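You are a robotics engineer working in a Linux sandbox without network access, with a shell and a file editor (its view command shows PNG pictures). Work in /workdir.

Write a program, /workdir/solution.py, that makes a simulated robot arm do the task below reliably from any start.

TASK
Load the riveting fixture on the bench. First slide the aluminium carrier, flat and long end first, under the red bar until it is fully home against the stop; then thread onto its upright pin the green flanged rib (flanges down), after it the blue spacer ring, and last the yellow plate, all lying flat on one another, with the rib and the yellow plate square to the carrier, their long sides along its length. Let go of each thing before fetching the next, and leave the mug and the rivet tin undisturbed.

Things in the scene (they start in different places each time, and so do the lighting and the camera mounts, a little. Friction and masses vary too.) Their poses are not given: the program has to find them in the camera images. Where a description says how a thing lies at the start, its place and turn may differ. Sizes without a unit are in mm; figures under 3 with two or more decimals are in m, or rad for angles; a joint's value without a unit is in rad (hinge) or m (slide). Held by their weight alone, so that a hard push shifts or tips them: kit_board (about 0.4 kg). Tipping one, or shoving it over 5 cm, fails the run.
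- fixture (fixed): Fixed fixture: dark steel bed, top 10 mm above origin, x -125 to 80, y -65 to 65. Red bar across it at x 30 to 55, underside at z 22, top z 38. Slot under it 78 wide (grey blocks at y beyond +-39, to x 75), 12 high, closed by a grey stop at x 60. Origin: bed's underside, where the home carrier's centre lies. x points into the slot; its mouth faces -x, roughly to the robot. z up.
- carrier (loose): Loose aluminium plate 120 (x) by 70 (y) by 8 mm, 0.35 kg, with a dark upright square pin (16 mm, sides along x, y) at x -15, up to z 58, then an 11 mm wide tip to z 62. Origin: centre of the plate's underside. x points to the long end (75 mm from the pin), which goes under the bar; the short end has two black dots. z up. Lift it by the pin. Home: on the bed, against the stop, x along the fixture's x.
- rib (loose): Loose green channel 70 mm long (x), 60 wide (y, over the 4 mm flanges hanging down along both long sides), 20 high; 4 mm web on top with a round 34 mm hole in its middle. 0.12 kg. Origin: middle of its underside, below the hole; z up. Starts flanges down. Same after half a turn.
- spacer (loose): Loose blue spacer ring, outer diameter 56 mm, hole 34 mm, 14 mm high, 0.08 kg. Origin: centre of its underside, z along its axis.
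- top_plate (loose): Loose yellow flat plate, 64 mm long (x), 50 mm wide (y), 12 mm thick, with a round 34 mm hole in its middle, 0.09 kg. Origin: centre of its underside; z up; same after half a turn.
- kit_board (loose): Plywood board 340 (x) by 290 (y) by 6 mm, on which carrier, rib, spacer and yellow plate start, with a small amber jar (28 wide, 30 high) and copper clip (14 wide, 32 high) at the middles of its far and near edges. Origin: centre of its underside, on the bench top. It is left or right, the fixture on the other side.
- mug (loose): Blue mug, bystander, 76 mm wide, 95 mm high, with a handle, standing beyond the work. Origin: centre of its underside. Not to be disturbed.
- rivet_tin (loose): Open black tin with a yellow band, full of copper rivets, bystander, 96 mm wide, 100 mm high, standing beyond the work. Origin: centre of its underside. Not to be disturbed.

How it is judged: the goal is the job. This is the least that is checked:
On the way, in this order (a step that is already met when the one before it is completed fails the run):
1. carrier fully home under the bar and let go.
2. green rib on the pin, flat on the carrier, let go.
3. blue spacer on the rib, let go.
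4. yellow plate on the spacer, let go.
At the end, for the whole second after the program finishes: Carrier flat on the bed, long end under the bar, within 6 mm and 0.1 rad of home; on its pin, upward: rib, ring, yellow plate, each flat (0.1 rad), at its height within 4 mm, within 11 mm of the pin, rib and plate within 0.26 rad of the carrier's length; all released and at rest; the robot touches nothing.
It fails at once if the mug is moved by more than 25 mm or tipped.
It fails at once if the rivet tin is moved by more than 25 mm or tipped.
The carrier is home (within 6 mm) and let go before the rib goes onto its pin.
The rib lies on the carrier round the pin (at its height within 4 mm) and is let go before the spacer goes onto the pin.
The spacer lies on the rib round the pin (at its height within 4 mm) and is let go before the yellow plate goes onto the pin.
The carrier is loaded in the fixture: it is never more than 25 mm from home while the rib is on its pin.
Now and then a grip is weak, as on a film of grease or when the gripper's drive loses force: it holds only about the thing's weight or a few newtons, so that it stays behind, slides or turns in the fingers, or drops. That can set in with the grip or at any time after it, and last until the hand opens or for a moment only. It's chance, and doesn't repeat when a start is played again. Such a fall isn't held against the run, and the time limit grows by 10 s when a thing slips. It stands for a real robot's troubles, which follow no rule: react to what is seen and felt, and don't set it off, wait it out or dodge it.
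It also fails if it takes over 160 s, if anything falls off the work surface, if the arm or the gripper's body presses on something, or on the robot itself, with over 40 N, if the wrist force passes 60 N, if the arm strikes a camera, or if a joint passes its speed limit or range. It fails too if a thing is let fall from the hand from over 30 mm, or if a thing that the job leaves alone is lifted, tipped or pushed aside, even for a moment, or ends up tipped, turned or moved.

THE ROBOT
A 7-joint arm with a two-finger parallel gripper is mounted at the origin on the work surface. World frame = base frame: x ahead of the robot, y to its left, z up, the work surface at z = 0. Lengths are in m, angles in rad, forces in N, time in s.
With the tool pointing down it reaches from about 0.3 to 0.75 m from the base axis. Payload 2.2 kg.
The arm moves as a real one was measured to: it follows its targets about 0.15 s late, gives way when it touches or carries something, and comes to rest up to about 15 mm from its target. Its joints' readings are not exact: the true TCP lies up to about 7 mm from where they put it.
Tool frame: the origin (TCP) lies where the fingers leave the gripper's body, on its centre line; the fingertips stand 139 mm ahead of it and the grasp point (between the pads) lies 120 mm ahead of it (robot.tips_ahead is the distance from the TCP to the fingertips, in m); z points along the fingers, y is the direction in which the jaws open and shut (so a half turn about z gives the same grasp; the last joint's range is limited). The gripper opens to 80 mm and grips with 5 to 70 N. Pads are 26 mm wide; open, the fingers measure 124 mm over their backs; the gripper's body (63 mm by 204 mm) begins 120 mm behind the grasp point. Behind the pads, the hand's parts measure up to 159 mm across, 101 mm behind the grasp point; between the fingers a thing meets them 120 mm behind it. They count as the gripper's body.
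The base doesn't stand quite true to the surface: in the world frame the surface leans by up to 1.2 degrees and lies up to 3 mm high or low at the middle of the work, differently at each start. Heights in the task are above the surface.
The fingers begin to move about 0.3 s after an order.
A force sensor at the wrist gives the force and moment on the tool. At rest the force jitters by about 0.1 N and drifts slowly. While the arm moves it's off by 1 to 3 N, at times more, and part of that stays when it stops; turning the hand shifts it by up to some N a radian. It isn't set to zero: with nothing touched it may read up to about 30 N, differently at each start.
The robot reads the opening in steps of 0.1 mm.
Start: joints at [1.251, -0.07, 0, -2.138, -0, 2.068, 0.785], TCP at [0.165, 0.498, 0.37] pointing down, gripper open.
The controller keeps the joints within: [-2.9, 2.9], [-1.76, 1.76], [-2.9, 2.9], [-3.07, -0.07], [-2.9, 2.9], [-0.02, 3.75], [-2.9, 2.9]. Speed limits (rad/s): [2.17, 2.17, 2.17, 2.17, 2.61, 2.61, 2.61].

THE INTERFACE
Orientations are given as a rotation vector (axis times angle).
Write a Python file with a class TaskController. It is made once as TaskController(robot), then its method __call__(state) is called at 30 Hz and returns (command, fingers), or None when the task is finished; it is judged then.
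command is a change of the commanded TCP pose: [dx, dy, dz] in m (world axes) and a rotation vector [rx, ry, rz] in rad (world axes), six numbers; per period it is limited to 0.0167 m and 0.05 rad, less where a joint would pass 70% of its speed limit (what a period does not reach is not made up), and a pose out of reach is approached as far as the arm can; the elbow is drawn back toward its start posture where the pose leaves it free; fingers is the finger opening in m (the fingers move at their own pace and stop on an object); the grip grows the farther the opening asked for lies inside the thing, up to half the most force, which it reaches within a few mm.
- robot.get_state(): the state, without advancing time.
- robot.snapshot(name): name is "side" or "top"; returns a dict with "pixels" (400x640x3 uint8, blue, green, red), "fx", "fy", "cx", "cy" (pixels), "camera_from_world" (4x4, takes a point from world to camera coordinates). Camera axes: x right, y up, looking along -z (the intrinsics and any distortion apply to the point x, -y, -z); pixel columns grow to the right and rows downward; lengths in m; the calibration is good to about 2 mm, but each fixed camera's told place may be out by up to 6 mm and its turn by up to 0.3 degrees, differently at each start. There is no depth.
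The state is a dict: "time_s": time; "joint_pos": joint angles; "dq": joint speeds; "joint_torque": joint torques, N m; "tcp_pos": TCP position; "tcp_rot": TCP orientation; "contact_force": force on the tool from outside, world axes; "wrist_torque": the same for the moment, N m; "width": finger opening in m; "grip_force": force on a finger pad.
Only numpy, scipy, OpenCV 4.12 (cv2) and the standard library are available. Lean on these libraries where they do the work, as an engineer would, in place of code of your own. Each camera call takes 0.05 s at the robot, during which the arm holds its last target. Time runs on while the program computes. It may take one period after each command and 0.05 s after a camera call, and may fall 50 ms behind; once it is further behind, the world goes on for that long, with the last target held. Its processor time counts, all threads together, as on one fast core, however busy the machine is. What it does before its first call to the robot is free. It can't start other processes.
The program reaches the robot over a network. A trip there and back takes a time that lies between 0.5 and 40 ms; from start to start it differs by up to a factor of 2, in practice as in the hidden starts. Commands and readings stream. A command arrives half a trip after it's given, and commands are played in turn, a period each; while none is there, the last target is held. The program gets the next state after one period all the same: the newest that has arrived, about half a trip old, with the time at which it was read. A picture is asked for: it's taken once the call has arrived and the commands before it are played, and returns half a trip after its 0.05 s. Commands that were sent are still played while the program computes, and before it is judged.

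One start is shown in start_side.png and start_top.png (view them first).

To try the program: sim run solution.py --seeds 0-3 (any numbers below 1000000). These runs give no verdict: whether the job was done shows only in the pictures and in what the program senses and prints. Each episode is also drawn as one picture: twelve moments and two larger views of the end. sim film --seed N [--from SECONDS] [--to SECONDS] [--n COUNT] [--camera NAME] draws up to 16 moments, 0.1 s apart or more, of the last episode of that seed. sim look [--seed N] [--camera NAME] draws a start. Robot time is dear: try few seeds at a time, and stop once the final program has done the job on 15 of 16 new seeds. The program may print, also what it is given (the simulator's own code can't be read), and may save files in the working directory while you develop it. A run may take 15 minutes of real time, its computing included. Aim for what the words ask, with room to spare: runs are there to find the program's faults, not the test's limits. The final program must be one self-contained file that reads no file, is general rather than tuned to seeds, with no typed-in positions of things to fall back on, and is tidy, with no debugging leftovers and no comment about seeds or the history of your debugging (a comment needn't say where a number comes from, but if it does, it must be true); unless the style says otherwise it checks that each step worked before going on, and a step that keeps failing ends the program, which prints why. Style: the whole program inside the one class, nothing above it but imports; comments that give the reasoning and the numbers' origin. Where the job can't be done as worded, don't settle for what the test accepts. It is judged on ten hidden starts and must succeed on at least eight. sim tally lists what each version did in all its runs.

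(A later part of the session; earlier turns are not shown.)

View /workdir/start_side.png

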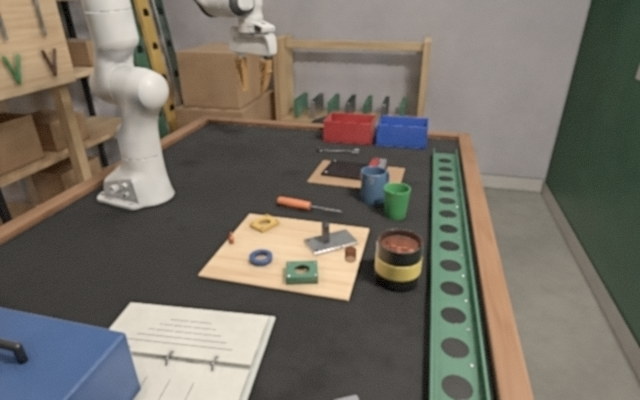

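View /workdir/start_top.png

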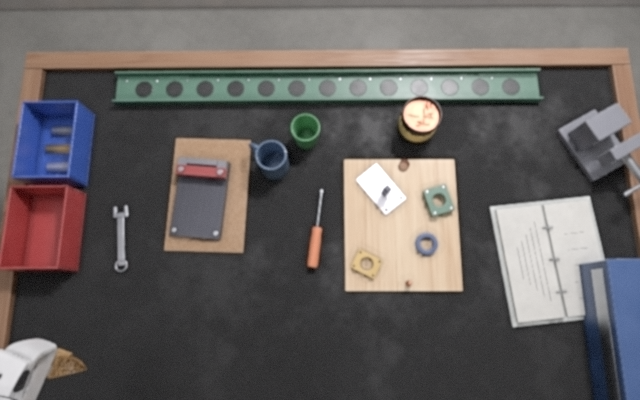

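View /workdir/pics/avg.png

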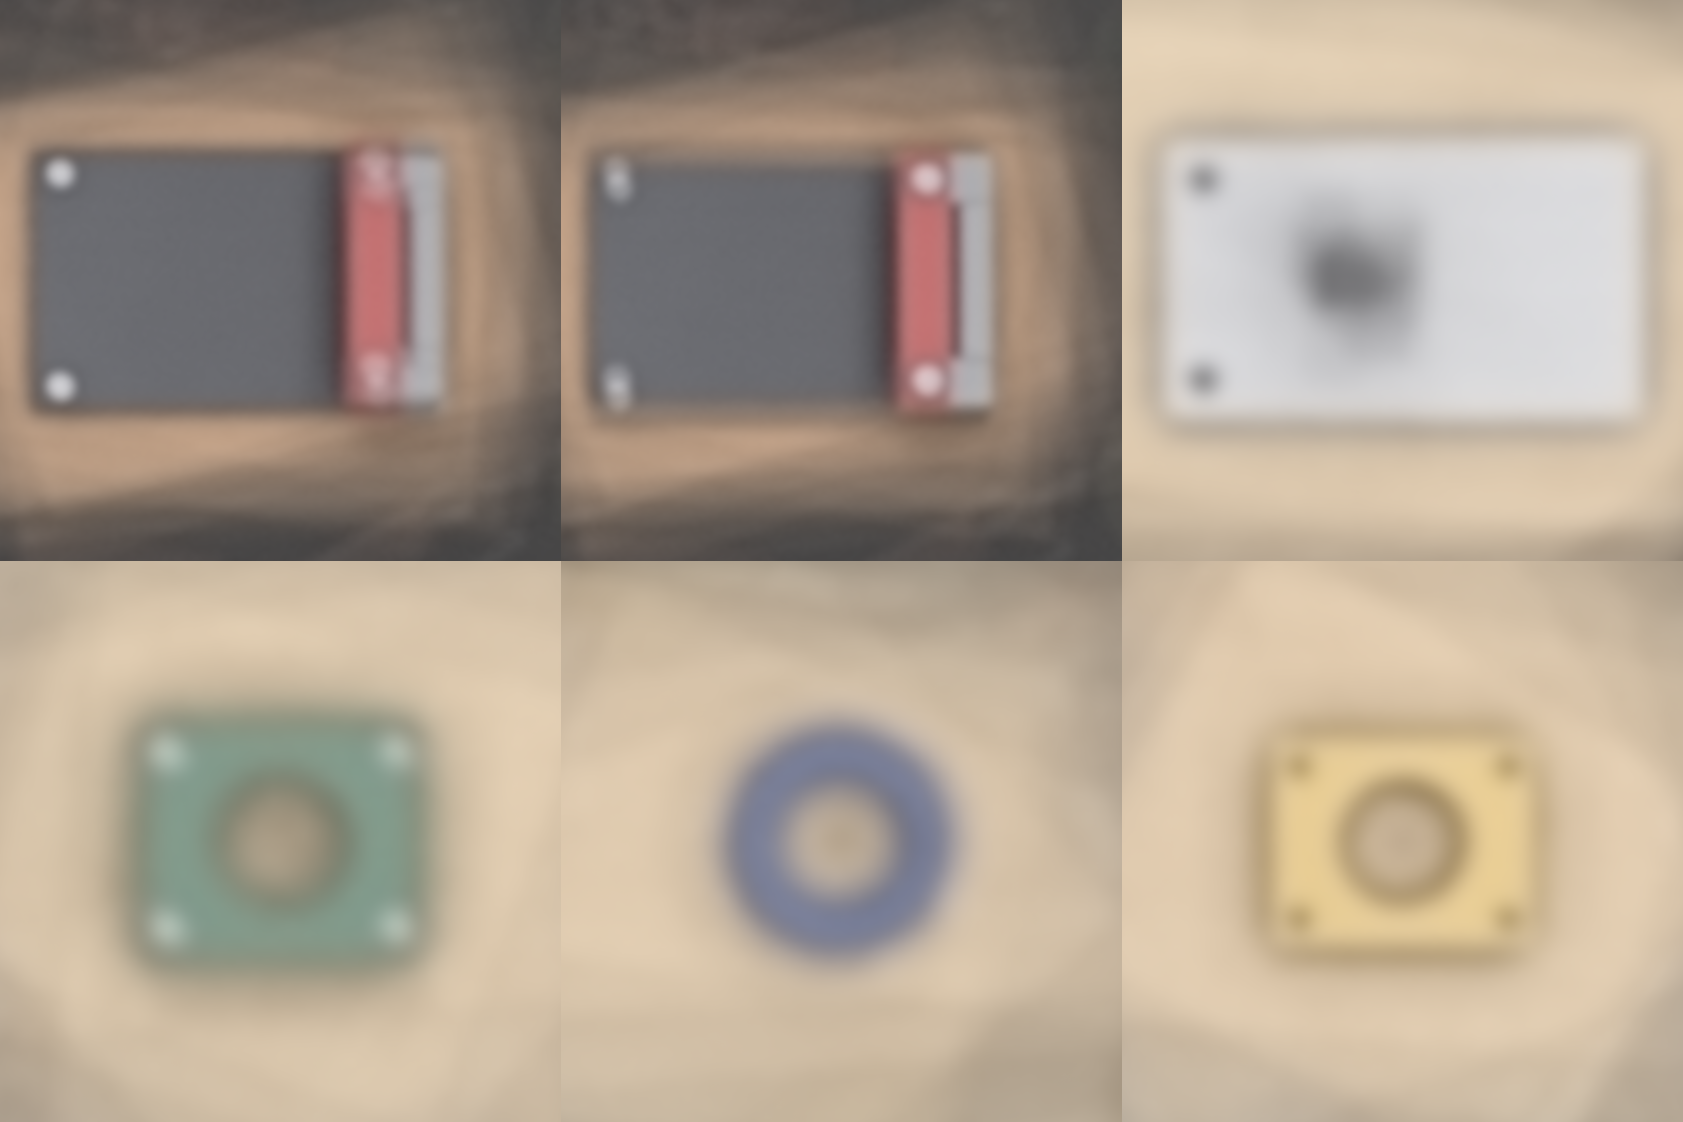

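```bash
cd /workdir; mkdir -p logs; cat > wrap.txt <<'E'


import pickle
Base = TaskController
class TaskController(Base):
    def __init__(s, r):
        super().__init__(r); s.log=[]; s.shots=[]; s.ev=[]; s.qmax=0
    def note(s,*a):
        s.ev.append('%.1f '%s.time+' '.join(str(np.round(x,1)) if isinstance(x,(np.ndarray,float)) else str(x) for x in a))
    def __call__(s, st):
        try: out=super().__call__(st)
        except Exception:
            s.dump(); raise
        s.log.append(np.r_[s.time,s.goal,s.yaw,s.tip,s.pose_error(s.goal,s.yaw)[3:],s.force,s.width,st['grip_force'],s.fingers,s.trim,st['joint_pos'],s.held or 0,st['wrist_torque']])
        if out is None: s.dump()
        return out
    def dump(s):
        k='%06d'%int(abs(s.shots[0][1]['camera_from_world'][2,3])*1e6%1e6)
        pickle.dump((np.array(s.log),s.shots,s.ev),open('logs/k%s.pkl'%k,'wb')); print('KEY',k)
    def take_picture(s):
        super().take_picture(); s.shots.append((s.time,s.shot,dict(s.seen),list(s.stack)))
    def match(s,*a):
        r=super().match(*a); s.sc=r[0],a[2][0]; return r
    def locate(s,n):
        p=super().locate(n)
        s.note('seen',n,p*[1e3,1e3,57.3],'rel',np.array(s.relative(p,s.seen['fixture']))*[1e3,1e3,57.3],'score %.2f %.2f'%s.sc,'anch',*[a[1]*1e3 for a in s.anchors.values()]); return p
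    def touch_down(s,lowest,required=True):
        z=yield from super().touch_down(lowest,required); s.note('touch',z*1e3,'above lowest',(z-lowest)*1e3,'err',(s.tip-s.goal)*1e3); return z
    def grip(s,w):
        yield from super().grip(w); s.note('grip',s.width*1e3,'err',(s.tip-s.goal)*1e3)
    def push(s,i,e):
        yield from super().push(i,e); s.note('pushed',float(i@(s.tip[:2]-e)*1e3))
    def settle(s,*a):
        t=s.time; yield from super().settle(*a)
        if s.time-t>1.2: s.note('slow settle',s.time-t,s.pose_error(s.goal,s.yaw)*1e3)
E
cat > go.sh <<'E'
#!/bin/bash
cat solution.py wrap.txt $2 > dev.py
sim run dev.py --seeds $1 > run.log 2>&1
cat run.log
awk '/^seed [0-9]+:/{s=$2; sub(":","",s)} /KEY/{system("mv logs/k"$2".pkl logs/s"s".pkl")}' run.log
E
chmod +x go.sh; cat > ev.py <<'E'
import pickle,sys
for s in sys.argv[1:]:
    print('---',s); print('\n'.join(pickle.load(open(f'logs/s{s}.pkl','rb'))[2]))
E
./go.sh 0-1; python3 ev.py 0 1
```

```text
seed 0: ran (92.87 s, 1.1 s of it while the program computed)
  peaks (forces smoothed over 0.04 s; joint_speed as a share of its limit): {'wrist_N': 17.34, 'joint_speed': 0.63}
  printed:
    51.1 s, loading the carrier: the carrier is not home
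    60.9 s, loading the carrier: the jaws closed to 6 mm, not 16 mm
    70.3 s, loading the carrier: the jaws closed to 6 mm, not 16 mm
    79.6 s, loading the carrier: the jaws closed to 6 mm, not 16 mm
    88.8 s, loading the carrier: the jaws closed to 6 mm, not 16 mm
    Stopped: loading the carrier failed 5 times
    KEY 071109
seed 1: ran (95.26 s, 1.27 s of it while the program computed)
  peaks (forces smoothed over 0.04 s; joint_speed as a share of its limit): {'wrist_N': 30.39, 'joint_speed': 0.58}
  printed:
    53.4 s, loading the carrier: the carrier is not home
    62.9 s, loading the carrier: the jaws closed to 6 mm, not 16 mm
    73.9 s, loading the carrier: the hand has bumped into something
    84.5 s, loading the carrier: the hand has bumped into something
    91.2 s, loading the carrier: the hand has bumped into something
    Stopped: loading the carrier failed 5 times
    KEY 096947
seed 0 drawn, picture: /workdir/pics/film_25_0.png
seed 1 drawn, picture: /workdir/pics/film_25_1.png
2 run
--- 0
0.0 seen fixture [ 616.9 -127.6   15.2] rel [0. 0. 0.] score 0.79 0.22 anch
0.0 seen carrier [566.6 215.9 -56.7] rel [ 41.6 344.7 -72. ] score 0.93 0.22 anch
0.0 seen rib [430.3 247.2   2.6] rel [-81.6 410.6 -12.6] score 0.81 0.22 anch
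0.0 seen spacer [469.1 431.    6. ] rel [  4.  577.8  -9.3] score 0.87 0.22 anch
0.0 seen plate [608.  351.7  57.2] rel [117.3 464.7  41.9] score 0.79 0.22 anch
0.0 seen carrier [566.6 215.9 -56.7] rel [ 41.7 344.7 -72. ] score 0.93 0.03 anch
5.3 slow settle 1.4 [ 1.7 -0.9 -0.4 -6.8 -3.3  4.3]
6.9 touch 21.2 above lowest 32.2 err [0.8 0.3 0. ]
8.4 slow settle 1.2 [ 0.2 -0.2  0.1  2.2 -6.4 -0.5]
10.4 slow settle 2.0 [ 0.2  0.1 -0.7 -0.4  0.8 -0. ]
11.3 grip 14.0 err [-0.2 -0.   0.6]
15.6 slow settle 1.3 [-0.1  0.1  0.   1.1  4.  -4.5]
16.5 grip 13.9 err [0.8 0.3 0. ]
19.4 seen carrier [567.5 217.6 -57.7] rel [ 43.  346.  -72.9] score 0.92 0.03 anch
19.4 seen carrier [567.6 217.6 -57.6] rel [ 43.1 346.  -72.8] score 0.93 0.03 anch [-1.2 -2.1]
22.8 slow settle 1.6 [-1.4 -0.1  0.8  1.3  4.1  3.7]
24.4 touch 21.1 above lowest 32.1 err [-0.7  0.4  0. ]
26.6 slow settle 2.0 [ 2.   1.5 -0.7  6.  -6.8 -3. ]
27.4 grip 13.9 err [-2.1 -1.5  0.7]
32.3 touch 32.5 above lowest 25.8 err [ 5.  -0.6  0. ]
36.0 seen carrier [ 575.4 -137.3   14.5] rel [-42.6   1.5  -0.7] score 0.88 0.03 anch [-1.2 -2.1]
39.0 slow settle 1.5 [-1.4  1.6  0.6  6.7  1.5 -0.1]
40.7 touch 23.7 above lowest 30.7 err [0.9 0.1 0. ]
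42.3 slow settle 1.4 [-0.   0.1 -0.  -1.7 -6.4 -0.3]
43.1 grip 13.9 err [-1.8  0.3  0.4]
45.2 slow settle 2.0 [ 0.8  0.3 -2.3 -0.2 -0.2 -1.2]
48.3 pushed -4.1
51.1 seen carrier [ 584.5 -139.7   15.9] rel [-34.4  -3.2   0.7] score 0.71 0.03 anch [-1.2 -2.1] [-1.  -5.7]
53.1 seen carrier [ 586.  -139.4   16.3] rel [-32.9  -3.3   1.1] score 0.71 0.03 anch [-1.2 -2.1] [-1.6 -3.3]
57.9 touch 23.2 above lowest 30.2 err [ 0.5 -0.8  0. ]
60.0 slow settle 2.0 [ 0.9 -0.4 -0.4 -0.7 -0.8 -1.3]
63.6 seen carrier [ 584.  -140.1   16.3] rel [-35.1  -3.4   1. ] score 0.71 0.03 anch [-1.2 -2.1] [-1.6 -3.3]
67.7 touch 23.0 above lowest 30.0 err [0.5 0.3 0. ]
69.4 slow settle 1.5 [-0.3 -0.3 -0.   0.1 -0.5  2.3]
72.9 seen carrier [ 584.4 -140.1   16.6] rel [-34.7  -3.6   1.4] score 0.71 0.03 anch [-1.2 -2.1] [-1.6 -3.3]
77.1 touch 23.1 above lowest 30.1 err [-0.3  0.3  0. ]
78.7 slow settle 1.4 [-0.3 -0.1 -0.1 -1.3 -3.8  4.5]
82.2 seen carrier [ 585.7 -139.8   16.7] rel [-33.3  -3.6   1.5] score 0.70 0.03 anch [-1.2 -2.1] [-1.6 -3.3]
86.3 touch 23.1 above lowest 30.1 err [0.2 0.8 0. ]
87.9 slow settle 1.4 [-0.4 -0.7 -0.2 -2.6 -1.2  4.1]
--- 1
0.0 seen fixture [488.3 297.7  -7.6] rel [0. 0. 0.] score 0.82 0.22 anch
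0.0 seen carrier [ 432.3 -269.7  185.9] rel [  19.2 -569.8 -166.6] score 0.88 0.22 anch
0.0 seen rib [ 569.7 -240.5  -45. ] rel [ 151.5 -522.9  -37.5] score 0.84 0.22 anch
0.0 seen spacer [ 510.3 -109.4    2.4] rel [  75.4 -400.7    9.9] score 0.80 0.22 anch
0.0 seen plate [ 399.5 -139.9   33.4] rel [ -30.4 -445.5   40.9] score 0.75 0.22 anch
0.0 seen carrier [ 432.3 -269.7  185.9] rel [  19.2 -569.8 -166.6] score 0.88 0.03 anch
5.5 slow settle 1.4 [  0.1  -1.6  -0.5  -7.7   5.5 -16.8]
7.2 touch 17.3 above lowest 28.3 err [ 0.5 -0.5  0. ]
10.7 slow settle 2.0 [ 0.6 -0.4 -0.8 -0.9 -1.4  0.1]
11.6 grip 14.1 err [ 0.1 -1.2  1.1]
16.6 slow settle 2.0 [-0.7 -0.  -0.  -1.5  2.8 -0.3]
17.5 grip 14.1 err [ 1.  -0.6  0.3]
20.5 seen carrier [ 425.7 -257.   187.5] rel [  11.  -558.1 -165. ] score 0.89 0.03 anch
20.5 seen carrier [ 425.7 -256.9  187.5] rel [  11.  -558.1 -164.9] score 0.89 0.03 anch [  7.8 -14.2]
23.6 slow settle 1.3 [-1.3  0.1  0.4 -0.9  3.9 -3.6]
25.4 touch 17.5 above lowest 28.5 err [ 0.5 -1.   0. ]
27.5 grip 14.0 err [-1.3  1.1  0.7]
33.6 slow settle 2.0 [-0.2 -0.1  1.5  2.9 -3.   1.1]
35.0 touch 32.6 above lowest 25.9 err [0.4 1.8 0. ]
38.7 seen carrier [439.2 300.8  -8.4] rel [-49.1  -3.4  -0.8] score 0.86 0.03 anch [  7.8 -14.2]
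41.7 slow settle 1.3 [-1.   0.3  0.   4.6  0.7 -0.5]
43.3 touch 24.1 above lowest 31.1 err [1.3 0.5 0. ]
45.4 grip 14.0 err [-1.3 -0.5  0.5]
47.3 slow settle 1.7 [ 0.5 -0.3 -3.9 -1.7  1.3  0.1]
50.6 pushed 0.0
53.4 seen carrier [451.  301.7  -7.8] rel [-37.5  -1.   -0.2] score 0.69 0.03 anch [  7.8 -14.2] [ 9.7 -9.3]
55.4 seen carrier [449.6 301.7  -7.5] rel [-38.8  -1.1   0.1] score 0.70 0.03 anch [  7.8 -14.2] [ 9.8 -9.7]
60.5 touch 23.1 above lowest 30.1 err [0.4 1.  0. ]
61.9 slow settle 1.2 [-0.   0.4 -0.2 -0.1  2.3 -2. ]
65.5 seen carrier [469.9 298.8 171.8] rel [-18.3  -1.4 179.4] score 0.70 0.03 anch [  7.8 -14.2] [ 9.8 -9.7]
70.5 touch 23.3 above lowest 30.3 err [-0.6  0.4  0. ]
72.7 slow settle 2.0 [ 0.2  0.4 -2.1  1.5 -0.5 -0.8]
73.5 grip 13.8 err [-12.7   1.3   0.3]
76.5 seen carrier [474.  296.3 172. ] rel [-13.9  -3.3 179.6] score 0.69 0.03 anch [  7.8 -14.2] [ 9.8 -9.7]
81.0 touch 26.5 above lowest 33.5 err [-2.6  2.   0. ]
83.3 slow settle 2.0 [-0.7 -0.9 -3.5 -5.3  4.5  3.8]
84.1 grip 13.8 err [-14.5   2.2  -2. ]
87.1 seen carrier [477.3 295.9 171.4] rel [-10.6  -3.3 178.9] score 0.70 0.03 anch [  7.8 -14.2] [ 9.8 -9.7]
90.5 slow settle 1.6 [ 1.8 -1.7  0.2 -4.5 -0.5  2.1]
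```

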